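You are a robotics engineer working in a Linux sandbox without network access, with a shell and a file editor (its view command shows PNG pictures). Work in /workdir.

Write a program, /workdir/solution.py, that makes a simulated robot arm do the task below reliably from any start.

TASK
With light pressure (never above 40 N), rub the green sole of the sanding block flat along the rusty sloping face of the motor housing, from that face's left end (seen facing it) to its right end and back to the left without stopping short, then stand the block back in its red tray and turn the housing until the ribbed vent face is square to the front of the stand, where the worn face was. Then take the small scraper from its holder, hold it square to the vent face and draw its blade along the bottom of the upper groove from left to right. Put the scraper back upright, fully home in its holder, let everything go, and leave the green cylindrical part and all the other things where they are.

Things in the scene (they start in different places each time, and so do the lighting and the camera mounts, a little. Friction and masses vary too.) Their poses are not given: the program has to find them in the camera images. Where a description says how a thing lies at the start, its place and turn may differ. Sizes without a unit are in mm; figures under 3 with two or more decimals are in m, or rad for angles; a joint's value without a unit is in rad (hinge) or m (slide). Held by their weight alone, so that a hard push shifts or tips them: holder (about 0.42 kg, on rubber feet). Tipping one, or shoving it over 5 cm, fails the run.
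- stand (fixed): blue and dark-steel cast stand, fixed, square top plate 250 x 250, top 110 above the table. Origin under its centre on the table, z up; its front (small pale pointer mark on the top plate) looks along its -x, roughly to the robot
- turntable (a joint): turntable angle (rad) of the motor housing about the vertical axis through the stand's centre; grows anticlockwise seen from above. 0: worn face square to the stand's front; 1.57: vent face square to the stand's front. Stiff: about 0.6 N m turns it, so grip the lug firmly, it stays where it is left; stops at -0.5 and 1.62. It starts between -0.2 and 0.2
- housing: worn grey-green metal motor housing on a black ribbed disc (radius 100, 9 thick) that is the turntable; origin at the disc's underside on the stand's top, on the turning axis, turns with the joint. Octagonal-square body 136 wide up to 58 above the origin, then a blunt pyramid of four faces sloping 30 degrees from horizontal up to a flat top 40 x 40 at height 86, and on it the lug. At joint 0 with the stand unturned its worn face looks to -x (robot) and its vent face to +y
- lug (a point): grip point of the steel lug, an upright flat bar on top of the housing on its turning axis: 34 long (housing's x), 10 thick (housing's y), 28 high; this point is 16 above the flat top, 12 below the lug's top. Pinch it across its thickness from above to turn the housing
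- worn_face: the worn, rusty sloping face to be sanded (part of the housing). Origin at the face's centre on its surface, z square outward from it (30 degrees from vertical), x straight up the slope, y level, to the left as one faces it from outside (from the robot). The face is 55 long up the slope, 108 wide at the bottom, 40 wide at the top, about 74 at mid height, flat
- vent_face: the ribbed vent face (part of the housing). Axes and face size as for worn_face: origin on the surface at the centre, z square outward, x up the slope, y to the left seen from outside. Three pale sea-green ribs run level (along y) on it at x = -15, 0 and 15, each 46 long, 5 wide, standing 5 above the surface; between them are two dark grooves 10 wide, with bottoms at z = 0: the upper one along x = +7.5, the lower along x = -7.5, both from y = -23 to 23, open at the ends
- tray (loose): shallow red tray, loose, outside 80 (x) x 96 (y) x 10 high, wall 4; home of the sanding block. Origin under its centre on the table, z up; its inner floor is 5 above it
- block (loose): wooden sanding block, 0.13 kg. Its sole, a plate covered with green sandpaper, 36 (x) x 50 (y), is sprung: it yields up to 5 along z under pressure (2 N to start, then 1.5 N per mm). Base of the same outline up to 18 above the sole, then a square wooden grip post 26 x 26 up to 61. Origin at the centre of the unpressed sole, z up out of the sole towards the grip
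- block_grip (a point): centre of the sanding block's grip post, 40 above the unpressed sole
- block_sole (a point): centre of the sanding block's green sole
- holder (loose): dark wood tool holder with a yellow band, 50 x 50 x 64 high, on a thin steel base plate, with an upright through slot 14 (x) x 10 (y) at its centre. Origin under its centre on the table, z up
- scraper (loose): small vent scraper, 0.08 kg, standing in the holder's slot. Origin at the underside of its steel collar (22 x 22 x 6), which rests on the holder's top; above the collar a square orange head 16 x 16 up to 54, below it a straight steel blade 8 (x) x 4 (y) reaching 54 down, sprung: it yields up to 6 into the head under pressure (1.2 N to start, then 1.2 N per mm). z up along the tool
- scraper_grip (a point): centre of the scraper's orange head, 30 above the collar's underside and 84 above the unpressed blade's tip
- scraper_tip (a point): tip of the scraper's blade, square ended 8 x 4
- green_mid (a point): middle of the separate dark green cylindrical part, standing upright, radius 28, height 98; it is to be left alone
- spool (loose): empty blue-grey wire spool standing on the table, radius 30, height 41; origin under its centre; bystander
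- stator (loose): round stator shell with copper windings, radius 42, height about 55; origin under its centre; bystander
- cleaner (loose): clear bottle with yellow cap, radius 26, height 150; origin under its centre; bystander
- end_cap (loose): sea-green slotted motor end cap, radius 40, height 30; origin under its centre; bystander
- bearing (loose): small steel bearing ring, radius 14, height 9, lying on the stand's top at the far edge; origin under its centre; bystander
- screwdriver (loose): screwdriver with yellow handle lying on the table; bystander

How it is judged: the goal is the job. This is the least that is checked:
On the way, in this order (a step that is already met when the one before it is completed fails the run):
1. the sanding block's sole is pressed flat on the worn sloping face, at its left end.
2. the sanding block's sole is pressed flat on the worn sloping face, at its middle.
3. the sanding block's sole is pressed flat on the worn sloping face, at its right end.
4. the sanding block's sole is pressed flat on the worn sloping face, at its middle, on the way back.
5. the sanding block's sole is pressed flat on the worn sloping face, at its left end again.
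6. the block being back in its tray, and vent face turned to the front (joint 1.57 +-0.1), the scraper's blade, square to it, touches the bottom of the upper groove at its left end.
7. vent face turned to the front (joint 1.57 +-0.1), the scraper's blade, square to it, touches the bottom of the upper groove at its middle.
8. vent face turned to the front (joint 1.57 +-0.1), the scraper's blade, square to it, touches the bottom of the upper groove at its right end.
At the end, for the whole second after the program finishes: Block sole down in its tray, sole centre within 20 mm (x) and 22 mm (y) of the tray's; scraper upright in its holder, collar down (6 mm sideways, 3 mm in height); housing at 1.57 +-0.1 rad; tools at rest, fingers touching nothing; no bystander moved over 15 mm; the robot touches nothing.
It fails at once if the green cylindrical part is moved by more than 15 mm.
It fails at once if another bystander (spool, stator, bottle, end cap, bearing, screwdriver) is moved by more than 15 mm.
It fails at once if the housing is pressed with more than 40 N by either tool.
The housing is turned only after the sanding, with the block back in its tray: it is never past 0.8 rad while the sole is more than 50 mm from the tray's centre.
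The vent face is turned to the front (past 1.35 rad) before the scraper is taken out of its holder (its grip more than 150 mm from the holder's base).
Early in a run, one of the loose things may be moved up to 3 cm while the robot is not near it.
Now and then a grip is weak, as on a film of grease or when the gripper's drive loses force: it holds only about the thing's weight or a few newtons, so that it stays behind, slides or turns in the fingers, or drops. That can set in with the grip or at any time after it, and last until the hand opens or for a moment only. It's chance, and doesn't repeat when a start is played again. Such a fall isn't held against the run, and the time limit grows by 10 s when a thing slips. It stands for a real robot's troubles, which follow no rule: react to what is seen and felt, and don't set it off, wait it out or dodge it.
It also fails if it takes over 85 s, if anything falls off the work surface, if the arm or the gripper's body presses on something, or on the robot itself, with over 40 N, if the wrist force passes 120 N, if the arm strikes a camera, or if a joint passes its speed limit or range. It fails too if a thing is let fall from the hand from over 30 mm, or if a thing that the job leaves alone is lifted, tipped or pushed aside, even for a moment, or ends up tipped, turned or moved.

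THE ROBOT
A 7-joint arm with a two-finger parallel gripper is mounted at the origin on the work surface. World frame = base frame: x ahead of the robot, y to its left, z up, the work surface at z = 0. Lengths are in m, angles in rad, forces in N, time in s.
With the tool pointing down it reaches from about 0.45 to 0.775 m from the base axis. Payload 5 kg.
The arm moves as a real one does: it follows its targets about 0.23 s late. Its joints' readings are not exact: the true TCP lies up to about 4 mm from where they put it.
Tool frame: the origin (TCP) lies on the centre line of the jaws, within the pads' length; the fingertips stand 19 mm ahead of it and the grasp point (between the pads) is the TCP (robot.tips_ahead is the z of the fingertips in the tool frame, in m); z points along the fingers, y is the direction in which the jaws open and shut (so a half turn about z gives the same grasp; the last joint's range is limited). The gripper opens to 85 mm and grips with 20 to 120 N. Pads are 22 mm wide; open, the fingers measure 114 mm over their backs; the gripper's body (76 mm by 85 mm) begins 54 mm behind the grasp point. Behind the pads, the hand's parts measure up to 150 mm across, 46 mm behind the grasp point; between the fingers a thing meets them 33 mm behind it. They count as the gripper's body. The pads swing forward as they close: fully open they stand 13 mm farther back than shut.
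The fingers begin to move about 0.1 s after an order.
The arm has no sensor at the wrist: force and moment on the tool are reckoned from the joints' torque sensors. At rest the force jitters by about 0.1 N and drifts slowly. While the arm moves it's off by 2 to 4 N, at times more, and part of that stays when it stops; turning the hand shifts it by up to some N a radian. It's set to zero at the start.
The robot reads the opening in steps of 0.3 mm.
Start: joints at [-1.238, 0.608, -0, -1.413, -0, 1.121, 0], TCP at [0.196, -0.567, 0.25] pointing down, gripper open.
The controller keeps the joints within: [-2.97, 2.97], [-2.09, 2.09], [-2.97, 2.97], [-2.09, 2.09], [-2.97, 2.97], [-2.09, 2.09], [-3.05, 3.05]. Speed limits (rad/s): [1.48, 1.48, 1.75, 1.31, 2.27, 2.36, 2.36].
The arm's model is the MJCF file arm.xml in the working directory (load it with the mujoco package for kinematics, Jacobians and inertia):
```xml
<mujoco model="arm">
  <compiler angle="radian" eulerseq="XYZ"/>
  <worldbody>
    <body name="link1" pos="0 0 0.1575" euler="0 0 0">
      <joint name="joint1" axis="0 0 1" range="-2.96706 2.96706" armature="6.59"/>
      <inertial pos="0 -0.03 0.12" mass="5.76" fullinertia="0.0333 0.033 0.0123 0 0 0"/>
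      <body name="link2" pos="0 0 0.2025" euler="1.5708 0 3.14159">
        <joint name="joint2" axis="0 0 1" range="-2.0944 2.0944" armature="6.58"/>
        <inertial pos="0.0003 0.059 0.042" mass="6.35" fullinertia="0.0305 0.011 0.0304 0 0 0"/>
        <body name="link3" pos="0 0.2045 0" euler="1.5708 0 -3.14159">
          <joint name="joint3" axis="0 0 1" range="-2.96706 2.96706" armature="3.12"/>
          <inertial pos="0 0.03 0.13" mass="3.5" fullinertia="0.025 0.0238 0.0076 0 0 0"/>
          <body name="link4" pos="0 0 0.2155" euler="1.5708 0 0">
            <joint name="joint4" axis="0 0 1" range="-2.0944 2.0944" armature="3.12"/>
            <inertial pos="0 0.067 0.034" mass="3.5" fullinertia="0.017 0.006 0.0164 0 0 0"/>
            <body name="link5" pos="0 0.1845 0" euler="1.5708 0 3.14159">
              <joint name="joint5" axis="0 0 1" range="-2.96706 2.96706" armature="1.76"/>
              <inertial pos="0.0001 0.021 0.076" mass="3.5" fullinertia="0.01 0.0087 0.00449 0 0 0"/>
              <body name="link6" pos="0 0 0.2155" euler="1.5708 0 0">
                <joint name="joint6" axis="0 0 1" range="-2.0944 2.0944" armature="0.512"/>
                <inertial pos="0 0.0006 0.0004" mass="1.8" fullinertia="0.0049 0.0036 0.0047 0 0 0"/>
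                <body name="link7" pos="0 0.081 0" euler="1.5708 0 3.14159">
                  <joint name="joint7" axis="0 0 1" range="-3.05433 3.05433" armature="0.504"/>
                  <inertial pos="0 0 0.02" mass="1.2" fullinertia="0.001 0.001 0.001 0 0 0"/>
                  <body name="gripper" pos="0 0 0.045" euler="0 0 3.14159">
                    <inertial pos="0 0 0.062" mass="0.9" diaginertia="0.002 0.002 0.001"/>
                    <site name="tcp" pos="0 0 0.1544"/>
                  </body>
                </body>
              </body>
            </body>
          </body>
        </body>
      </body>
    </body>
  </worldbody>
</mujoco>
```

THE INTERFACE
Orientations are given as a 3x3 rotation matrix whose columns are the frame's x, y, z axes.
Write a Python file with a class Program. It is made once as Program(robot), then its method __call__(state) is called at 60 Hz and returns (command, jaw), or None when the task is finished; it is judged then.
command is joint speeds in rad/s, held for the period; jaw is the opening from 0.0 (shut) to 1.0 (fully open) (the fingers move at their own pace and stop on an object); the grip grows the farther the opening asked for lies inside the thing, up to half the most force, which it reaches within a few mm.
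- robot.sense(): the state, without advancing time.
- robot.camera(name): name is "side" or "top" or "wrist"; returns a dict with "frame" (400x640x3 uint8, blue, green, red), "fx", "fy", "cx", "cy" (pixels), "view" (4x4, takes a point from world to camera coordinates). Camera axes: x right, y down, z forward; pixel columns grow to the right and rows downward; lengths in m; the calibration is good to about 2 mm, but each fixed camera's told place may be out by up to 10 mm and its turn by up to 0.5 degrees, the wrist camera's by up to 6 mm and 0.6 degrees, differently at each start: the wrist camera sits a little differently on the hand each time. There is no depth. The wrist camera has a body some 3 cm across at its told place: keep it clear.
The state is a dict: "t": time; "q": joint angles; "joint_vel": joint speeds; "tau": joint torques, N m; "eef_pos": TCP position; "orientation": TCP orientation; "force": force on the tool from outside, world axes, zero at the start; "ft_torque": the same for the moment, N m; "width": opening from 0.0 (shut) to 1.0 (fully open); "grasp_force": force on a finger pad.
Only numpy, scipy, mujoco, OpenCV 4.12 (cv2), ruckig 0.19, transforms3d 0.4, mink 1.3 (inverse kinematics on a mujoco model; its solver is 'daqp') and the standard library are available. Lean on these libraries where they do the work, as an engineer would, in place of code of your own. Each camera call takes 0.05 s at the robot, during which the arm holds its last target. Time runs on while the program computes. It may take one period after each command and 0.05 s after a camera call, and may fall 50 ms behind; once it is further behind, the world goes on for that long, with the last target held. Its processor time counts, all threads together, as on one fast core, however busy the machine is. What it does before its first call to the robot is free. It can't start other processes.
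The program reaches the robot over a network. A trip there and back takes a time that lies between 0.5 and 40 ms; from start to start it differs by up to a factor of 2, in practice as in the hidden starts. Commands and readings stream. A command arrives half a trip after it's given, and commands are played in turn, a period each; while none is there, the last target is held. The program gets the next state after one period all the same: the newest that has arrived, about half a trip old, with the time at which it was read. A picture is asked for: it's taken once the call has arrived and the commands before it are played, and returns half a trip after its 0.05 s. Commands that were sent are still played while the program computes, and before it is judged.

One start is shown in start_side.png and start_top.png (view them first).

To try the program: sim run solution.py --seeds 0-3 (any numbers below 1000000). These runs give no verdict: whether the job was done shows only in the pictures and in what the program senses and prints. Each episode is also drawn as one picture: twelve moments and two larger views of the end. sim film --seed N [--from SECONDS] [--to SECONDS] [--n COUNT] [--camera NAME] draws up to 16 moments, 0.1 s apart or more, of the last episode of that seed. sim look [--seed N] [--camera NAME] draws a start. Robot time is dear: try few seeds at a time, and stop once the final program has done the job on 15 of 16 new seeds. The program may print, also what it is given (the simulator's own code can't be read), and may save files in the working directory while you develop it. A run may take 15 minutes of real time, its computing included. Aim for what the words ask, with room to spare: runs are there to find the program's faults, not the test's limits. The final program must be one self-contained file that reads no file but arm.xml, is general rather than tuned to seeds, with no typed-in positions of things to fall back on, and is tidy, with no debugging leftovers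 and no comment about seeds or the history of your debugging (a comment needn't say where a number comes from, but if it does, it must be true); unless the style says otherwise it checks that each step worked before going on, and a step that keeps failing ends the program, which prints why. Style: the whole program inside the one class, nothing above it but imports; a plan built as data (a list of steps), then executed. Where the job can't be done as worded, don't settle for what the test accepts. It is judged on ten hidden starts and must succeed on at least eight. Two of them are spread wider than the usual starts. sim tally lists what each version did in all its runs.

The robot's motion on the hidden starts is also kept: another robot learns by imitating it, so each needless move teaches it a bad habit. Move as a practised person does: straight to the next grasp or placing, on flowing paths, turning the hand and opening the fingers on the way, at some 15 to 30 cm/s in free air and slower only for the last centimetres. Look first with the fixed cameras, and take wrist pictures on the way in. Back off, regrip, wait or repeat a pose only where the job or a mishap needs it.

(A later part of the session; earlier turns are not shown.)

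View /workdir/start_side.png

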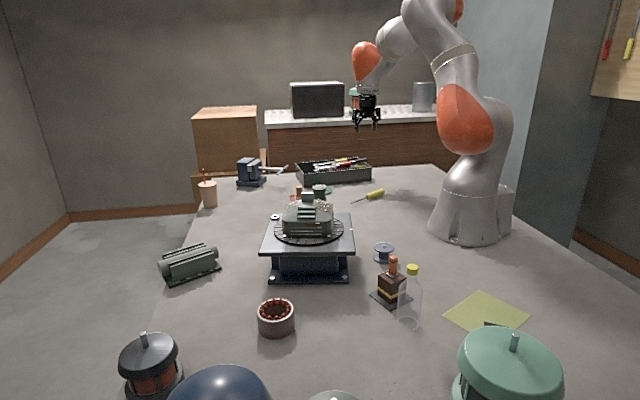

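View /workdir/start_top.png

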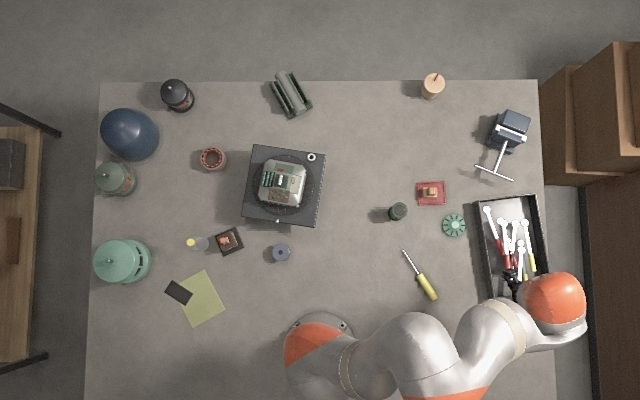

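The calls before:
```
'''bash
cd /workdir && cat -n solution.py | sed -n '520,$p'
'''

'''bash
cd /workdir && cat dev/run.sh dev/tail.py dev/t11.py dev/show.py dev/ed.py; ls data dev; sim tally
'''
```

```text
   520	            rise = self.force(3)[2] - np.median(free)
   521	            if rise < limit / 3:
   522	                free.append(self.state["force"][2])
   523	            return rise > limit
   524	
   525	        for goal, speed in legs:
   526	            if (yield from self.move(goal, speed, blocked)):
   527	                return True
   528	        return (yield from self.settle(0.0012, blocked))
   529	
   530	    def settle(self, tolerance, stop=None):
   531	        """Wait until the hand has caught up with its lead. True if stop() cut the wait short."""
   532	        for _ in range(60):
   533	            if np.linalg.norm(self.state["eef_pos"] - self.lead[:3]) < tolerance:
   534	                break
   535	            yield
   536	            if stop and stop():
   537	                self.halt()
   538	                return True
   539	        return False
   540	
   541	    def halt(self):
   542	        self.lead = self.steering(self.hand(), self.lead[5])
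   543	        self.trail.extend([self.lead] * self.trail.maxlen)
   544	
   545	    def open_to(self, width):
   546	        self.jaw = width / self.OPENING
   547	
   548	    def close(self, thickness, retreat):
   549	        """Shut the fingers on something of known thickness."""
   550	        self.jaw, widths = 0.0, deque(maxlen=5)
   551	        for _ in range(60):
   552	            yield
   553	            widths.append(self.width())
   554	            if self.state["grasp_force"] > 15 and len(widths) == 5 and np.ptp(widths) < 0.0004:
   555	                break
   556	        if abs(self.width() - thickness) > 0.004:
   557	            found = self.width()
   558	            yield from self.release(thickness + 0.026)
   559	            yield from self.move(retreat, 0.12)
   560	            raise self.Mishap(f"the fingers stopped at {1000 * found:.0f} mm")
   561	
   562	    def release(self, width):
   563	        self.open_to(width)
   564	        for _ in range(45):
   565	            yield
   566	            if self.width() > width - 0.014:
   567	                break
   568	
   569	    def check_held(self):
   570	        if self.held:
   571	            self.last_had = self.state["eef_pos"]
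   572	            if self.width() < self.tools[self.held].thickness - 0.006:
   573	                name, self.held = self.held, None
   574	                raise self.Mishap(f"the {name} is no longer in the hand")
   575	        if self.alarm:
   576	            raise self.Mishap(self.alarm)
   577	
   578	    def hand(self):
   579	        pose = self.frame(self.state["eef_pos"])
   580	        pose[:3, :3] = self.state["orientation"]
   581	        return pose
   582	
   583	    def width(self):
   584	        return self.state["width"] * self.OPENING
   585	
   586	    def force(self, periods=9):
   587	        return np.mean(list(self.forces)[-periods:], axis=0)
   588	
   589	    def normal(self, tool):
   590	        return (self.at["housing"] @ tool.face)[:3, 2]
   591	
   592	    # ------------------------------------------------------------------ looking
   593	
   594	    def watch(self, *jobs):
   595	        """Run looking jobs alongside the motion; the last one's result turns up in the list returned."""
   596	        result = []
   597	
   598	        def run():
   599	            for job in jobs:
   600	                outcome = yield from job
   601	            result.append(outcome)
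   602	        self.sight = run()
   603	        return result
   604	
   605	    def require(self, result, complaint):
   606	        while not result:
   607	            yield
   608	        self.check_held()
   609	        if not result[0]:
   610	            raise self.Mishap(complaint)
   611	
   612	    def approach(self, look, goal, name, close):
   613	        """Look once widely when the thing comes into view, and once more from close by."""
   614	        def distance():
   615	            return np.linalg.norm(goal()[:3, 3] - self.state["eef_pos"])
   616	
   617	        def in_view():
   618	            u, v, depth = self.apply(self.mount[1] @ np.linalg.inv(self.hand()), self.at[name][:3, 3])
   619	            return abs(u) < 0.55 * depth and -0.35 * depth < v < 0.05 * depth
   620	
   621	        while distance() > close + 0.04 and not (distance() < 0.22 and in_view()):
   622	            yield "later"
   623	        found = yield from look(True)
   624	        for limit in (close, 0.01):
   625	            give_up = self.state["t"] + 2.5
   626	            while distance() > limit and self.state["t"] < give_up:
   627	                yield "later"
   628	            found = yield from look(not found)
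   629	            if found:
   630	                break
   631	        return found
   632	
   633	    def after(self, delay, look):
   634	        start = self.state["t"]
   635	        while self.state["t"] < start + delay:
   636	            yield "later"
   637	        return (yield from look())
   638	
   639	    def picture(self, camera="wrist"):
   640	        pic = dict(self.robot.camera(camera), screens=[])
   641	        if camera == "wrist" and self.mount:
   642	            pic["hand"] = np.linalg.inv(pic["view"]) @ self.mount[0]
   643	            pic["view"] = self.mount[1] @ np.linalg.inv(pic["hand"])
   644	            pic["screens"] = [(self.finger_hulls(), pic["hand"])]
   645	        return pic
   646	
   647	    def calibrate(self):
   648	        """Find how the wrist camera really sits, from where it sees the open fingertips."""
   649	        if self.mount:
   650	            return
   651	        pic, hand = self.picture(), self.hand()
   652	        guesses = [hand @ self.frame((-0.4 * depth, 0, depth)) for depth in np.linspace(-0.009, 0.009, 13)]
   653	        seen, quality = self.complete(self.fit(pic, "pads", guesses, 0.011, (0.004, 0.004, 0.004, 1e-4, 1e-4, 0.006), 6))
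   654	        if quality < 0.8:
   655	            yield from self.move(self.raised(hand, 0.04), 0.15)
   656	            yield from self.settle(0.0002)
   657	            raise self.Mishap("the fingertips are not to be made out")
   658	        self.mount = (pic["view"] @ hand, pic["view"] @ seen)
   659	
   660	    def see_upright(self, pic, name, guess, reach, spread, height_doubt=0.002):
   661	        """Update the pose of a thing standing level, searching within reach and spread (yaw) of a guess."""
   662	        stride = 0.04 if name == "housing" else 0.1
   663	        count = int(np.ceil(spread / stride))
   664	        guesses = [guess @ self.spun(stride * k) for k in range(-count, count + 1)]
   665	        pose, quality = yield from self.fit(pic, name, guesses, reach, (0.02, 0.02, height_doubt, 0.005, 0.005, 0.1))
   666	        if quality >= 0.45:
   667	            self.at[name] = self.levelled(pose)
   668	        return quality >= 0.45
   669	
   670	    def see_housing(self, pic, spread):
   671	        guess = self.at["housing"]
   672	        return (yield from self.see_upright(pic, "housing", guess, 0.025 if spread > 0.2 else 0.008, spread, 0.004))
   673	
   674	    def see_home(self, pic, name, wide):
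   675	        guess = self.raised(self.at[name], -self.at[name][2, 3])
   676	        return (yield from self.see_upright(pic, name, guess, 0.055 if wide else 0.008, 0.3 if wide else 0.1))
   677	
   678	    def see_at_home(self, name, wide):
   679	        """Find a tool's home, and the tool standing in it."""
   680	        tool, pic = self.tools[name], self.picture()
   681	        offset = self.levelled(np.linalg.inv(self.at[tool.home]) @ self.at[name])
   682	        if not (yield from self.see_home(pic, tool.home, wide)):
   683	            return False
   684	        offset[:3, 3] = *offset[:2, 3] * (not wide), tool.seat
   685	        self.at[name] = self.at[tool.home] @ offset
   686	        pic["screens"].append((self.shapes[tool.home].hulls, self.at[tool.home]))
   687	        reach, spread = (0.022, 0.6) if wide and not tool.entry else (0.006, 0.2)
   688	        if not (yield from self.see_upright(pic, name, self.at[name], reach, spread, 0.0007)):
   689	            return False
   690	        return np.abs(self.apply(np.linalg.inv(self.at[tool.home]), self.at[name][:3, 3])[:2]).max() < 0.0185
   691	
   692	    def see_anywhere(self, name):
   693	        """Search the wrist picture for a fallen tool: try each way it can rest on each patch of its colour."""
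   694	        pic, shape = self.picture(), self.shapes[name + " lying"]
   695	        patches = cv2.morphologyEx(np.uint8(shape.colour(*cv2.split(self.tints(pic))[:2]) > 0.7), cv2.MORPH_OPEN, np.ones((5, 5)))
   696	        _, _, stats, centres = cv2.connectedComponentsWithStats(patches)
   697	        camera = np.linalg.inv(pic["view"])
   698	        rests = [self.frame((0, 0, height), (0, np.pi / 2 + tilt, 0)) @ self.spun(turns * np.pi / 2)
   699	                 for turns, tilt, height in self.tools[name].rests]
   700	        rests = [self.spun(yaw) @ rest for rest in rests for yaw in np.arange(32) * np.pi / 16]
   701	        if name == "block":
   702	            rests += [self.frame((0, 0, 0.04), (0, 0, yaw)) for yaw in np.arange(16) * np.pi / 16]
   703	        middle, places = shape.paint.mean(axis=0), []
   704	        for (u, v), area in zip(centres[1:], stats[1:, cv2.CC_STAT_AREA]):
   705	            ray = camera[:3, :3] @ ((u - pic["cx"]) / pic["fx"], (v - pic["cy"]) / pic["fy"], 1)
   706	
   707	            def at_height(z, ray=ray):
   708	                return camera[:3, 3] + ray * (z - camera[2, 3]) / ray[2]
   709	
   710	            on_stand = np.abs(self.apply(np.linalg.inv(self.at["stand"]), at_height(0.13))[:2]).max() < 0.125
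   711	            ground = self.STAND_TOP + 0.004 if on_stand else 0.0
   712	            guesses = [self.shifted(rest, at_height(ground + self.apply(rest, middle)[2]) - self.apply(rest, middle))
   713	                       for rest in rests]
   714	            face = self.at["housing"] @ self.tools[name].face @ self.frame((0, 0, self.tools[name].length))
   715	            slide = self.apply(np.linalg.inv(face), at_height(face[2, 3]))
   716	            if name == "block" and np.linalg.norm(slide) < 0.06:
   717	                guesses = [face @ self.frame((*slide[:2], 0), (0, 0, yaw)) for yaw in np.arange(16) * np.pi / 16]
   718	            if area > 80:
   719	                places.append((np.linalg.norm((at_height(ground) - self.last_had)[:2]), guesses))
   720	        fits = [(None, 0)]
   721	        for _, guesses in sorted(places, key=lambda place: place[0])[:5]:
   722	            fits.append((yield from self.fit(pic, name + " lying", guesses, 0.01, (0.01,) * 3 + (0.05,) * 3, 3)))
   723	        pose, quality = max(fits, key=lambda fit: fit[1])
   724	        if quality >= 0.5:
   725	            self.at[name] = pose
   726	        return quality >= 0.5
   727	
   728	    def see_fallen(self, name):
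   729	        """Sharpen the pose of a fallen tool; if this view is poor, the earlier one stands."""
   730	        pose, quality = yield from self.fit(self.picture(), name + " lying", [self.at[name]], 0.01, (0.003,) * 3 + (0.03,) * 3)
   731	        if quality >= 0.5:
   732	            self.at[name] = pose
   733	        return True
   734	
   735	    def see_grip(self, pic):
   736	        """Check how the tool sits in the hand, and measure it anew if it has moved: it can slide and pitch."""
   737	        hand, shape = pic["hand"], self.shapes[self.held]
   738	        points, layers, weights = self.grip_marks()
   739	        low, high = np.array([270, 40]), np.array([470, 390])
   740	        maps = yield from self.evidence(pic, shape, low, high)
   741	        warmth = self.tints(pic)[low[1]:high[1], low[0]:high[0], :2].sum(axis=2)
   742	        change = cv2.Sobel(cv2.GaussianBlur(warmth, (0, 0), 2.5, sigmaY=1.2), -1, 0, 1, scale=1 / 8)
   743	        change = change * np.abs(change) / (change ** 2 + 0.025 ** 2)
   744	        maps = np.concatenate([maps, [change]])
   745	
   746	        def best_near(grip, counts, strides):
   747	            xs, zs, pitches = (centre + stride * np.arange(-count, count + 1) for centre, count, stride
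   748	                               in zip((grip[0, 3], grip[2, 3], self.pitch(grip)), counts, strides))
   749	            shifts, found = np.stack(np.meshgrid(xs, 0, zs), axis=-1).reshape(-1, 3), []
   750	            for pitch in pitches[pitches > -0.3]:
   751	                pixels = self.project(pic, self.apply(hand, self.apply(self.gripped(0, 0, pitch), points) + shifts[:, None]))
   752	                u, v = (np.clip(pixels + 0.5, low, high - 1).astype(int) - low).T
   753	                scores = weights @ maps[layers[:, None], v, u] - 8 * np.abs(shifts[:, 0] - self.grip[0, 3])
   754	                found.append((scores.max(), self.gripped(*shifts[scores.argmax(), ::2], pitch)))
   755	                yield
   756	            return max(found, key=lambda match: match[0])
   757	
   758	        score, _ = yield from best_near(self.grip, (4, 2, 1), (0.0005, 0.0006, 0.01))
   759	        self.DBG = score, 0, _, self.grip, 0
   760	        if score < 0.6 or self.slipped:
   761	            _, rough = yield from best_near(self.grip, (8, 16, 22), (0.001, 0.0013, 0.03))
   762	            better, grip = yield from best_near(rough, (3, 3, 4), (0.0004, 0.0005, 0.008))
   763	            self.DBG = score, better, _, grip, 0
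   764	            if better > score + (0.04 if self.slipped else 0.15):
   765	                score, self.grip, self.slipped = better, grip, True
   766	        pic["screens"].append((shape.hulls, hand @ self.grip @ self.quarter))
   767	        return score > 0.3
   768	
   769	    def grip_marks(self):
   770	        """Points on the held tool's camera side, the map each is read from, and its weight."""
   771	        upright, level, colour, warming = 0, 4, 8, 9
   772	        if self.held == "block":
   773	            a, b = np.abs(self.quarter[:2, :2]) @ (17.8, 24.6)
   774	            lines = [((a, -14, -29.8), (a, 14, -29.8), warming, 0.16), ((-10.7, 0, 20), (-10.7, 8, 20), warming, -0.2),
   775	                     ((a, -20, -40), (a, 20, -40), level, 0.1), ((12, -7, -22), (12, 7, -22), level, 0.1), ((a, -20, -47), (a, 20, -47), level, -0.05),
   776	                     ((a - 2, -b, -24), (a - 12, -b, -24), upright, 0.05), ((a - 2, b, -24), (a - 12, b, -24), upright, 0.15),
   777	                     ((a, 0, -26), (12, 0, -22), colour, 0.15), ((12, 3, 20), (-7, 3, 21), colour, 0.1),
   778	                     ((a, 0, -35), (a, 0, -40), colour, -0.08)]
   779	        else:
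   780	            a, b = np.abs(self.quarter[:2, :2]) @ (4, 2)
   781	            lines = [((x, -2, z), (x, 4, z), warming, sign * 0.14)
   782	                     for x, z, sign in ((7.4, -23.2, 1), (8, 12, -1), (8, 16.2, 1), (-7.6, 23.3, -1))]
   783	            lines += [((a, -0.7 * b, -84), (a, 0.7 * b, -84), level, 0.1), ((11, -9, -30), (11, 9, -30), level, 0.05),
< truncated lines 265-366 >
...        cos2, sin2 = (cv2.transform(g, np.full((1, 3), 1 / 3)) for g in (gx * gx - gy * gy, 2 * gx * gy))
   886	        gain = 1 / (cv2.magnitude(cos2, sin2) + 16)
   887	        yield
   888	        maps = [cv2.GaussianBlur(np.maximum(cv2.addWeighted(cos2, np.cos(a), sin2, np.sin(a), 0) * gain, 0) ** 2, (0, 0), 1.0)
   889	                for a in np.arange(8) * np.pi / 4]
   890	        yield
   891	        if shape.colour:
   892	            maps.append(np.clip(shape.colour(*cv2.split(crop(self.tints(pic)))[:2]), 0, 1))
   893	        return np.array(maps)
   894	
   895	    def probes(self, pic, shape, pose):
   896	        """The visible points by which a shape is scored, the map each is read from, and its weight."""
   897	        seen, _, normals = self.outline(pic, shape, pose)
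   898	        if seen.sum() < 12:
   899	            return [], [], []
   900	        directions = np.round(np.arctan2(normals[seen, 1], normals[seen, 0]) * 8 / np.pi).astype(int) % 8
   901	        spots = self.apply(pose, shape.paint)
   902	        spots = spots[self.visible(pic, spots, [(shape.hulls, pose)])]
   903	        return (np.vstack([self.apply(pose, shape.points[seen]), spots]), np.r_[directions, np.full(len(spots), 8)],
   904	                np.repeat([1 / seen.sum(), 0.5 / max(len(spots), 1)], [seen.sum(), len(spots)]))
   905	
   906	    def refine(self, pic, shape, guess, shift, doubt):
   907	        """Robust Gauss-Newton on the distances from the shape's edges to the edges in the picture."""
   908	        def moved(x):
   909	            return guess @ self.frame(*np.split(x * doubt, 2))
   910	
   911	        seen = self.outline(pic, shape, guess)[0]
   912	        slope = self.jacobian(pic, shape.points[seen], guess).reshape(-1, 6) * doubt
   913	        x = np.linalg.solve(slope.T @ slope + np.eye(6) * seen.sum(), slope.T @ np.tile(shift, seen.sum()))
   914	        if "light" not in pic:
   915	            pic["light"] = cv2.GaussianBlur(cv2.LUT(pic["frame"], np.float32(np.linspace(0, 1, 256) ** 2.2)), (0, 0), 0.7)
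   916	        for reach in (4, 3, 2, 2):
   917	            yield
   918	            seen, pixels, normals = self.outline(pic, shape, moved(x))
   919	            if seen.sum() < 12:
   920	                return guess, 0.0
   921	            offsets, trust = self.nearest_edges(pic["light"], pixels[seen], normals[seen], reach)
   922	            slope = np.einsum("ni,nij->nj", normals[seen], self.jacobian(pic, shape.points[seen], moved(x))) * doubt
   923	            step = np.zeros(6)
   924	            for _ in range(4):
   925	                weights = 0.5 * trust / (1 + ((offsets - slope @ step) / (0.3 * reach)) ** 2) ** 2
   926	                step = np.linalg.solve(slope.T @ (slope * weights[:, None]) + np.eye(6), slope.T @ (weights * offsets) - x)
   927	            x = x + step
   928	        return moved(x), np.mean((np.abs(offsets - slope @ step) < 1) & (trust > 0))
   929	
   930	    @staticmethod
   931	    def nearest_edges(light, pixels, normals, reach):
   932	        """Sub-pixel offset along each normal to the likeliest edge, and a weight for its contrast."""
   933	        steps = np.arange(-reach - 1, reach + 1.1, 0.5)
   934	        lines = pixels[:, None] + steps[:, None] * normals[:, None]
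   935	        along = (normals[:, ::-1] * (1, -1))[:, None]
   936	        profiles = sum(cv2.remap(light, np.float32(lines + k * along), None, cv2.INTER_LINEAR) for k in (-1, 0, 1)) / 3
   937	        change = profiles[:, 2:] - profiles[:, :-2]
   938	        contrast = np.linalg.norm(2 * change - change.mean(axis=2, keepdims=True), axis=2)
   939	        contrast *= 67 / (profiles.mean(axis=(1, 2))[:, None] + 0.02) ** 0.55
   940	        left, middle, right = contrast[:, :-2], contrast[:, 1:-1], contrast[:, 2:]
   941	        peak = (middle >= left) & (middle > right) & (middle > 2.5)
   942	        offsets = steps[2:-2] + peak * 0.25 * (left - right) / np.minimum(left - 2 * middle + right, -1e-6)
   943	        best = np.arange(len(pixels)), np.argmax(peak * np.sqrt(middle) * np.exp(-0.5 * (offsets / reach) ** 2), axis=1)
   944	        return offsets[best], peak[best] * middle[best] / (middle[best] + 6)
   945	
   946	    def outline(self, pic, shape, pose):
   947	        """For each edge point of a shape: whether it can be seen, its pixel, and the edge's normal there."""
   948	        points = self.apply(pose, shape.points)
   949	        pixels = self.project(pic, points)
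   950	        along = self.project(pic, points + 0.001 * shape.tangents @ pose[:3, :3].T) - pixels
   951	        length = np.linalg.norm(along, axis=1) + 1e-9
   952	        seen = self.visible(pic, points, [(shape.hulls, pose)]) & (length > 0.25 * np.median(length))
   953	        return seen, pixels, along[:, ::-1] * (1, -1) / length[:, None]
   954	
   955	    def visible(self, pic, points, screens):
   956	        """Which points lie in the picture with no convex solid between them and the camera."""
   957	        pixels, eye = self.project(pic, points), np.linalg.inv(pic["view"])[:3, 3]
   958	        seen = (pixels > 6).all(axis=1) & (pixels < (633, 393)).all(axis=1)
   959	        for hulls, pose in screens + pic["screens"]:
   960	            for hull in hulls:
   961	                planes = hull @ np.linalg.inv(pose)
   962	                near, far = points @ planes[:, :3].T + planes[:, 3] + 0.0002, planes[:, :3] @ eye + planes[:, 3]
   963	                cut = near / (near - far + 1e-12)
   964	                seen &= np.where(near > far, cut, 0).max(axis=1, initial=0) >= np.where(near > far, 1, cut).min(axis=1, initial=1)
   965	        return seen
   966	
   967	    def jacobian(self, pic, points, pose):
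   968	        """How the pixels of a shape's points move as it shifts along, and turns about, its own axes."""
   969	        axes = np.eye(3)[:, None]
   970	        moves = np.concatenate([axes + 0 * points, np.cross(axes, points)])
   971	        before, after = (self.project(pic, self.apply(pose, p)) for p in (points, points + 1e-5 * moves))
   972	        return (after - before).transpose(1, 2, 0) / 1e-5
   973	
   974	    def project(self, pic, points):
   975	        local = self.apply(pic["view"], points)
   976	        return local[..., :2] / np.maximum(local[..., 2:], 0.01) * (pic["fx"], pic["fy"]) + (pic["cx"], pic["cy"])
   977	
   978	    @staticmethod
   979	    def complete(job):
   980	        """Run a looking job to its end at once."""
   981	        while True:
   982	            try:
   983	                next(job)
   984	            except StopIteration as end:
   985	                return end.value
   986	
   987	    # ------------------------------------------------------------------ shapes (sizes in mm)
   988	
   989	    def build_shapes(self, worn, vent):
   990	        """Edges to look for, solids that hide them, and spots of a tell-tale colour. Rounded edges are drawn inset."""
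   991	        rect, box = self.rect, self.box
   992	
   993	        def ring(corners):
   994	            return list(zip(corners, np.roll(corners, -1, axis=0)))
   995	
   996	        def uprights(solid):
   997	            return list(zip(solid[:4], solid[4:]))
   998	
   999	        def rings(*outlines):
  1000	            return [edge for corners in outlines for edge in ring(corners)]
  1001	
  1002	        def band(half_x, half_y, *heights):
  1003	            return np.vstack([rect(a * half_x, b * half_y, z) for a, b in ((1, 0.2), (1, 0.6), (0.2, 1), (0.6, 1)) for z in heights])
  1004	
  1005	        rim = np.array([(x, y, 59.5) for x, y in ((68, 54), (54, 68), (-54, 68), (-68, 54),
  1006	                                                  (-68, -54), (-54, -68), (54, -68), (68, -54))]) / 1000
  1007	        ribs = [self.apply(vent, box(2.6, 23, 0, 5, x)) for x in (-15, 0, 15)]
  1008	        markings = [rect(20.8, 20.8, 86), self.apply(worn, rect(22, 33, 0.2)), self.apply(vent, rect(22.5, 24.7, 0.2))]
  1009	        block = [box(17.6, 24.4, -39.8, -22.8), box(12, 12, -19, 20)]
  1010	        collar, blade = box(11, 11, -30, -24), box(4, 2, -84, -30)
  1011	        scraper = [collar, box(7.4, 7.4, -24, 23.5), blade]
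  1012	        head = ring(collar[4:]) + ring(rect(7.6, 7.6, 23.5)) + uprights(box(7.4, 7.4, -23, 22))
  1013	
  1014	        def wood(red, yellow):
  1015	            return 9 * yellow
  1016	
  1017	        def orange(red, yellow):
  1018	            return 4 * (red + yellow) - 1
  1019	
  1020	        pad_edges = [((10.2, 42, 3.2), (10.2, 49.5, 3.2)), ((-8, 42.5, 3.2), (9, 42.5, 3.2)), ((11.8, 49.1, 3.2), (11.8, 49.1, -9))]
  1021	        pad_edges += [np.array(edge) * (1, -1, 1) for edge in pad_edges] + [((-9.65, 42.5, 0), (-9.65, 42.5, -21))]
  1022	        shapes = {
  1023	            "pads": self.shape(np.array(pad_edges) / 1000, 0.0012),
  1024	            "stand": self.shape(ring(rect(124, 124, 0)), 0.01),
  1025	            "housing": self.shape(
  1026	                rings(rim, rect(16.2, 4.4, 114), *markings)
  1027	                + [edge for rib in ribs for edge in ring(rib[4:])[1::2]], 0.006,
  1028	                [np.vstack([rim * (1, 1, 0.97), rim * (1, 1, 0), rect(20, 20, 86)]), box(17, 5, 86, 114), *ribs]),
  1029	            "tray": self.shape(
  1030	                rings(rect(40, 48, 10), rect(36, 44, 10)), 0.006, [],
  1031	                lambda red, yellow: 3 * (red - 2 * np.abs(yellow)), band(38, 46, 10)),
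  1032	            "holder": self.shape(
  1033	                rings(rect(25, 25, 64), rect(40, 40, 3)) + uprights(box(25, 25, 3, 64)), 0.005, [box(25, 25, 3, 64)],
  1034	                lambda red, yellow: 6 * red, band(21, 21, 64)),
  1035	            "block": self.shape(
  1036	                rings(rect(17.7, 24.7, -22), rect(12.3, 12.3, 20.4)) + uprights(box(12.2, 12.2, -19, 18)), 0.003, block,
  1037	                wood, np.vstack([rect(15, 21, -22), rect(5, 21, -22), rect(7, 7, 21), band(13, 13, -14, 0, 14)])),
  1038	            "scraper": self.shape(head, 0.003, scraper, orange, np.vstack([rect(4, 4, 24), band(8, 8, -18, -5, 8)])),
  1039	            "block lying": self.shape(
  1040	                rings(rect(17.7, 24.5, -40), rect(17.6, 24.4, -28.4), rect(17.6, 24.4, -22.5), rect(12.3, 12.3, 20.4))
  1041	                + uprights(box(12.2, 12.2, -21, 19)) + uprights(box(17.7, 24.5, -40, -22)), 0.004, block,
  1042	                wood, np.vstack([band(18, 25, -25), band(13, 13, -12, 0, 12), rect(7, 7, 21)])),
  1043	            "scraper lying": self.shape(
  1044	                head + ring(collar[:4]) + uprights(blade), 0.003, scraper, orange, band(8, 8, -18, -6, 6, 20)),
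  1045	            # outermost points of the fingers, and of the knuckles, body, wrist and camera
  1046	            "fingers": np.vstack([rect(11, 30, 17), rect(13, 38, -15)]),
  1047	            "hand": np.vstack([rect(20, 55, -32), box(20, 68, -75, -46), box(38, 43, -110, -54), rect(38, 0, -54),
  1048	                               rect(45, 45, -160), box(60, 60, -300, -230), box(18, 18, -142, -106, 69, -22)])}
  1049	        # In the wrist camera the housing's outlines measure 1 % under their size, judged by touching the faces.
  1050	        centre = np.array([0, 0, worn[2, 3]])
  1051	        shapes["housing"].points = centre + 0.991 * (shapes["housing"].points - centre)
  1052	        return shapes
  1053	
  1054	    def finger_hulls(self):
  1055	        half = 500 * self.width()
  1056	        return self.hulls([self.box(37, 42, -150, -90), self.box(9, 42, -90, -56)] + [
  1057	            self.box(half_x, width / 2, z0, z1, 0, side * (half + inset + width / 2)) for side in (-1, 1)
  1058	            for half_x, width, inset, z0, z1 in ((11.5, 14, 0.5, -20, 19), (14, 30, 1, -40, -15), (20, 45, -1, -70, -36))])
  1059	
  1060	    def shape(self, edges, spacing, solids=(), colour=None, paint=np.zeros((0, 3))):
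  1061	        points, tangents = [], []
  1062	        for a, b in edges:
  1063	            length = np.linalg.norm(b - a)
  1064	            count, trim = max(2, round(length / spacing)), min(0.2, 0.0015 / length)
  1065	            points.append(a + np.outer(trim + (1 - 2 * trim) * (np.arange(count) + 0.5) / count, b - a))
  1066	            tangents.append(np.tile((b - a) / length, (count, 1)))
  1067	        return SimpleNamespace(points=np.vstack(points), tangents=np.vstack(tangents), hulls=self.hulls(solids),
  1068	                               colour=colour, paint=paint)
  1069	
  1070	    @staticmethod
  1071	    def hulls(solids):
  1072	        return [np.unique(ConvexHull(solid).equations.round(6), axis=0) for solid in solids]
  1073	
  1074	    @staticmethod
  1075	    def rect(half_x, half_y, z, x=0.0, y=0.0):
  1076	        return np.array([(x + a * half_x, y + b * half_y, z) for a, b in ((1, 1), (-1, 1), (-1, -1), (1, -1))]) / 1000
  1077	
  1078	    def box(self, half_x, half_y, z0, z1, x=0.0, y=0.0):
  1079	        return np.vstack([self.rect(half_x, half_y, z, x, y) for z in (z0, z1)])
  1080	
  1081	    # ------------------------------------------------------------------ poses
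  1082	
  1083	    @staticmethod
  1084	    def frame(position=(0, 0, 0), rotvec=(0, 0, 0)):
  1085	        pose = np.eye(4)
  1086	        pose[:3, :3], pose[:3, 3] = cv2.Rodrigues(np.array(rotvec, float))[0], position
  1087	        return pose
  1088	
  1089	    def spun(self, yaw):
  1090	        return self.frame(rotvec=(0, 0, yaw))
  1091	
  1092	    def shifted(self, pose, offset):
  1093	        return self.frame(offset) @ pose
  1094	
  1095	    def raised(self, pose, height):
  1096	        return self.shifted(pose, (0, 0, height))
  1097	
  1098	    def levelled(self, pose):
  1099	        return self.frame(pose[:3, 3], (0, 0, self.yaw(pose)))
  1100	
  1101	    @staticmethod
  1102	    def yaw(pose):
  1103	        return np.arctan2(pose[1, 0], pose[0, 0])
  1104	
  1105	    @staticmethod
  1106	    def wrapped(angle):
  1107	        return (angle + np.pi) % (2 * np.pi) - np.pi
  1108	
  1109	    @staticmethod
  1110	    def apply(pose, points):
  1111	        return points @ pose[:3, :3].T + pose[:3, 3]
  1112	
  1113	    def pose(self, steering):
  1114	        return self.frame(steering[:3], (*steering[3:5], 0)) @ self.spun(steering[5]) @ np.diag([1.0, -1, -1, 1])
  1115	
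  1116	    def steering(self, pose, yaw_near=None):
  1117	        """The 6-vector of a hand pose, with the yaw that keeps the last joint in range unless told otherwise."""
  1118	        lean = np.array([pose[1, 2], -pose[0, 2]])
  1119	        tilt = lean / np.sinc(np.arccos(np.clip(-pose[2, 2], -1, 1)) / np.pi)
  1120	        if yaw_near is None:
  1121	            wrist = pose[:3, 3] - 0.2804 * pose[:3, 2]
  1122	            yaw_near = np.arctan2(wrist[1], wrist[0])
  1123	        yaw = self.yaw(self.frame(rotvec=(*-tilt, 0)) @ pose)
  1124	        return np.r_[pose[:3, 3], tilt, yaw_near + self.wrapped(yaw - yaw_near)]
```

```text
cd /workdir; cat solution.py dev/tail.py $2 > dev/logged.py; sim run dev/logged.py --seeds $1


import pickle, os
_P = Program
class Program(_P):
    def __init__(s, robot):
        super().__init__(robot); s.log=[]; s.pics=[]; s.fits=[]; s.notes=[]; s.step=''
        for n in ('survey','take','rub','stow','turn','finish','find','restore'):
            if hasattr(s,n): setattr(s,n,s.wrap(n,getattr(s,n)))
    def wrap(s,n,f):
        def g(*a):
            s.step=' '.join((n,*a)); s.notes.append((s.state['t'],s.step)); return (yield from f(*a))
        return g
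    def stroke(s,*a):
        yield from super().stroke(*a); print(f"   {s.held} trim,F",*s.DBG,'hz',round(s.at['housing'][2,3]*1000,1))
    def see_grip(s,pic):
        r=yield from super().see_grip(pic); g=s.grip; pic['gs']=(round(float(s.DBG[0]),2),round(float(s.DBG[1]),2),s.slipped,round(g[0,3]*1000,1),round(g[2,3]*1000,1),round(np.degrees(s.pitch(g)),1))
        s.fits.append(dict(i=pic['i'],name=s.held or 'block',pose=pic['hand']@g@s.quarter,q=1,screens=pic['screens'][:1],t=s.state['t'],gs=pic['gs'])); return r
    def picture(s,camera='wrist'):
        p=super().picture(camera); p['t']=s.state['t']; p['i']=len(s.pics); p['step']=s.step; p['w']=s.width(); p['at']=dict(s.at); p['grip']=(s.held,s.grip,s.quarter); s.pics.append(p); return p
    def fit(s,pic,name,guesses,reach,doubt,*a):
        scr=list(pic['screens'])
        r=yield from super().fit(pic,name,guesses,reach,doubt,*a)
        s.fits.append(dict(i=pic['i'],name=name,guesses=guesses,reach=reach,doubt=doubt,pose=r[0],q=r[1],screens=scr,t=s.state['t'])); return r
    def dump(s):
        for p in s.pics: p.pop('tints',0); p.pop('light',0)
        tag='%d_%d'%tuple(np.round(s.at['stand'][:2,3]*1000))
        pickle.dump(dict(log=s.log,pics=s.pics,fits=s.fits,notes=s.notes,mount=s.mount),open(f'/workdir/data/r_{tag}.pkl','wb'))
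        print('minq',{n:round(float(min(f['q'] for f in s.fits[4:] if f['name']==n)),2) for n in sorted({f['name'] for f in s.fits[4:]})},'turn',round(s.yaw(s.at['housing'])-s.yaw(s.at['stand']),3))
        print('grips',*[f"{p['gs'][0]}/{p['gs'][1]}" if p['gs'][1] else p['gs'][0] for p in s.pics if 'gs' in p],'pads',round(s.fits[0]['q'],2))
        print('tag',tag,' '.join(f'{t:.1f}:{n}' for t,n in s.notes))
    def __call__(s,st):
        try: r=super().__call__(st)
        except Exception:
            import traceback; print(traceback.format_exc()[-1500:]); r=None
        if r is None or st['t']>94: s.dump(); return None
        s.log.append(dict(st,lead=s.lead,jaw=s.jaw,step=s.step,qt=s.arm.q.copy())); return r
import sys,glob; sys.path[:0]=['.','dev']
from solution import *; import pickle
np.set_printoptions(precision=1,suppress=True,linewidth=170,sign=' ')
s=Program(None); ims=[]; G={}
vec=lambda g:np.array([g[0,3]*1000,g[2,3]*1000,np.degrees(s.pitch(g))])
tip=lambda n,g:s.apply(g,np.array([0,0,-s.tools[n].length]))[[0,2]]*1000
for fn in sys.argv[2:]:
  D=pickle.load(open(fn,'rb'))
  for p in D['pics']:
    name,g,q=p['grip']
    if not name or p['step']=='seated' or name[0] not in sys.argv[1]: continue
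    s.held,s.quarter=name,q; s.slipped=False; s.grip=s.gripped(.0008,.003,.262) if 'g_' in fn else g; s.state={'width':p['w']/.085}; p['screens']=[(s.finger_hulls(),p['hand'])]; t=time.process_time()
    if 'r_' in fn: g=G.setdefault((fn,name,round(sum(n[0]<p['t'] and n[1][:4]=='take' for n in D['notes']))),g); s.grip=g
    ok=s.complete(s.see_grip(p)); a,b,g1,g2,qq=s.DBG
    print(fn[7:-4],round(p['t'],1),name,vec(g),f'{a:.2f} {b:.2f}','MOVED' if b>a+.15 else '     ','near',vec(g1)-vec(g),'free',vec(g2)-vec(g),'tip',tip(name,g2)-tip(name,g),round(time.process_time()-t,2))
    p['screens'].pop(); M=np.array([[2.,0,-2*290],[0,2,-2*130]]); im=cv2.warpAffine(p['frame'],M,(300,440),flags=2)
    seen,uv,_=s.outline(p,s.shapes[name],p['hand']@(g if 'g_' in fn else s.grip)@q)
    for u in uv[seen]: cv2.circle(im,tuple(((M@np.r_[u,1])*8).astype(int).tolist()),5,(0,255,0),-1,cv2.LINE_AA,3)
    ims.append(im)
ims=ims[:24]
while len(ims)%6: ims.append(ims[0]*0)
cv2.imwrite('pics/a.png',np.vstack([np.hstack(ims[i:i+6]) for i in range(0,len(ims),6)]))
import sys; sys.path[:0]=['.','dev']
from solution import *; import pickle; from plot import plot
np.set_printoptions(precision=1,suppress=True,linewidth=170)
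s=Program(None); D=pickle.load(open(f'data/r_{sys.argv[1]}.pkl','rb'))
t0,t1=(float(sys.argv[2]),float(sys.argv[3])) if len(sys.argv)>3 else (0,999)
L=[l for l in D['log'] if t0<=l['t']<=t1]; G=lambda k:np.array([l[k] for l in L]); t=G('t')
v=np.linalg.norm(np.gradient(G('eef_pos'),t+np.arange(len(t))*1e-6,axis=0),axis=1).clip(0,.4)
plot(t,[('F',G('force')),('M',G('ft_torque')),('speed',v),('z',np.c_[G('eef_pos')[:,2],G('lead')[:,2]]),('w mm, grasp N',np.c_[G('width')*85,G('grasp_force')]),('q',G('q'))],'pics/b.png',H=190)
ims=[]
for p in D['pics']:
    if not t0<=p['t']<=t1: continue
    fs=[f for f in D['fits'] if f['i']==p['i']]; pts=[]
    for f in fs:
        p['screens']=f['screens']; seen,uv,n=s.outline(p,s.shapes[f['name']],f['pose']); pts.append(uv[seen])
        T=f['pose']; ex=str([float(a) for a in f['gs']]) if 'gs' in f else ''
        if f['name'][:4]=='held': g=np.linalg.inv(p['hand'])@T@p['grip'][2].T; ex=f"grip {g[:3,3]*1000} pitch {np.degrees(np.arctan2(-g[0,2],-g[2,2])):.1f}"
        print(f"{p['t']:5.1f} +{f['t']-p['t']:.2f} {p['step']:13s} {f['name']:8s} q={f['q']:.2f}",T[:3,3]*1000,f'{s.yaw(T):.3f}',ex)
    if p['i']<2: continue
    a=np.vstack(pts) if pts and sum(map(len,pts)) else np.array([[0,0],[640,400.]]); c=(a.min(0)+a.max(0))/2; S=380; k=S/(np.ptp(a,axis=0).max()+40)
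    M=np.array([[k,0,S/2-k*c[0]],[0,k,S/2-k*c[1]]]); im=cv2.warpAffine(p['frame'],M,(S,S),flags=cv2.INTER_CUBIC)
    for q,col in zip(pts,[(0,255,0),(255,255,0),(255,0,255)]*9):
        for u in q: cv2.circle(im,tuple(((M@np.r_[u,1])*8).astype(int).tolist()),7,col,-1,cv2.LINE_AA,3)
    cv2.putText(im,f"{p['t']:.1f} {p['step']}",(3,14),0,.5,(0,255,255)); ims.append(im)
ims=ims[:25]
while len(ims)%5: ims.append(ims[0]*0)
if ims: cv2.imwrite('pics/a.png',np.vstack([np.hstack(ims[i:i+5]) for i in range(0,len(ims),5)]))
class Ed:
    def __init__(s,f='solution.py'): s.f=f; s.t=open(f).read()
    def r(s,a,b):
        assert s.t.count(a)==1,(s.t.count(a),a); s.t=s.t.replace(a,b)
    def between(s,a,b,new):
        assert s.t.count(a)==1,(s.t.count(a),a); i=s.t.index(a); j=s.t.index(b,i); s.t=s.t[:i]+new+s.t[j:]
    def save(s): open(s.f,'w').write(s.t)
data:
e00.pkl
e01.pkl
fit0.pkl
fit1.pkl
g_1.pkl
p00.pkl
p01.pkl
p02.pkl
p03.pkl
p04.pkl
p05.pkl
p06.pkl
p07.pkl
p08.pkl
p09.pkl
p10.pkl
p11.pkl
p12.pkl
p13.pkl
p14.pkl
p15.pkl
p16.pkl
p17.pkl
p18.pkl
p19.pkl
p20.pkl
p21.pkl
p22.pkl
p23.pkl
r_561_-93.pkl
r_571_-55.pkl
r_612_-6.pkl
r_612_-70.pkl
r_627_-4.pkl
r_629_91.pkl
r_635_-84.pkl
r_669_89.pkl

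dev:
ba.py
ba2.py
base.py
col.py
ed.py
exp1.py
gf.py
logged.py
m.py
m2.py
pad.py
plot.py
probe.py
run.sh
show.py
t1.py
t10.py
t11.py
t12.py
t13.py
t2.py
t3.py
t4.py
t5.py
t6.py
t7.py
t8.py
t9.py
tail.py
vis.py
x_grips.py
version 1, dev/probe.py: 24 runs, on seeds 0-23; peak wrist force 0 N, highest fall 0 mm, largest shift of a thing to be left alone 0 mm
version 2, dev/exp1.py: 2 runs, on seeds 0,3; peak wrist force 3 N, highest fall 0 mm, largest shift of a thing to be left alone 0 mm
version 3, dev/logged.py: 1 runs, on seeds 0; peak wrist force 98 N, highest fall 1 mm, largest shift of a thing to be left alone 0 mm
version 4, dev/logged.py: 1 runs, on seeds 0; peak wrist force 12 N, highest fall 0 mm, largest shift of a thing to be left alone 0 mm
version 5, dev/logged.py: 8 runs, on seeds 1-8; peak wrist force 36 N, highest fall 3 mm, largest shift of a thing to be left alone 0 mm
version 6, dev/logged.py: 1 runs, on seeds 2; peak wrist force 6 N, highest fall 0 mm, largest shift of a thing to be left alone 0 mm
The program as it stands hasn't run.
```

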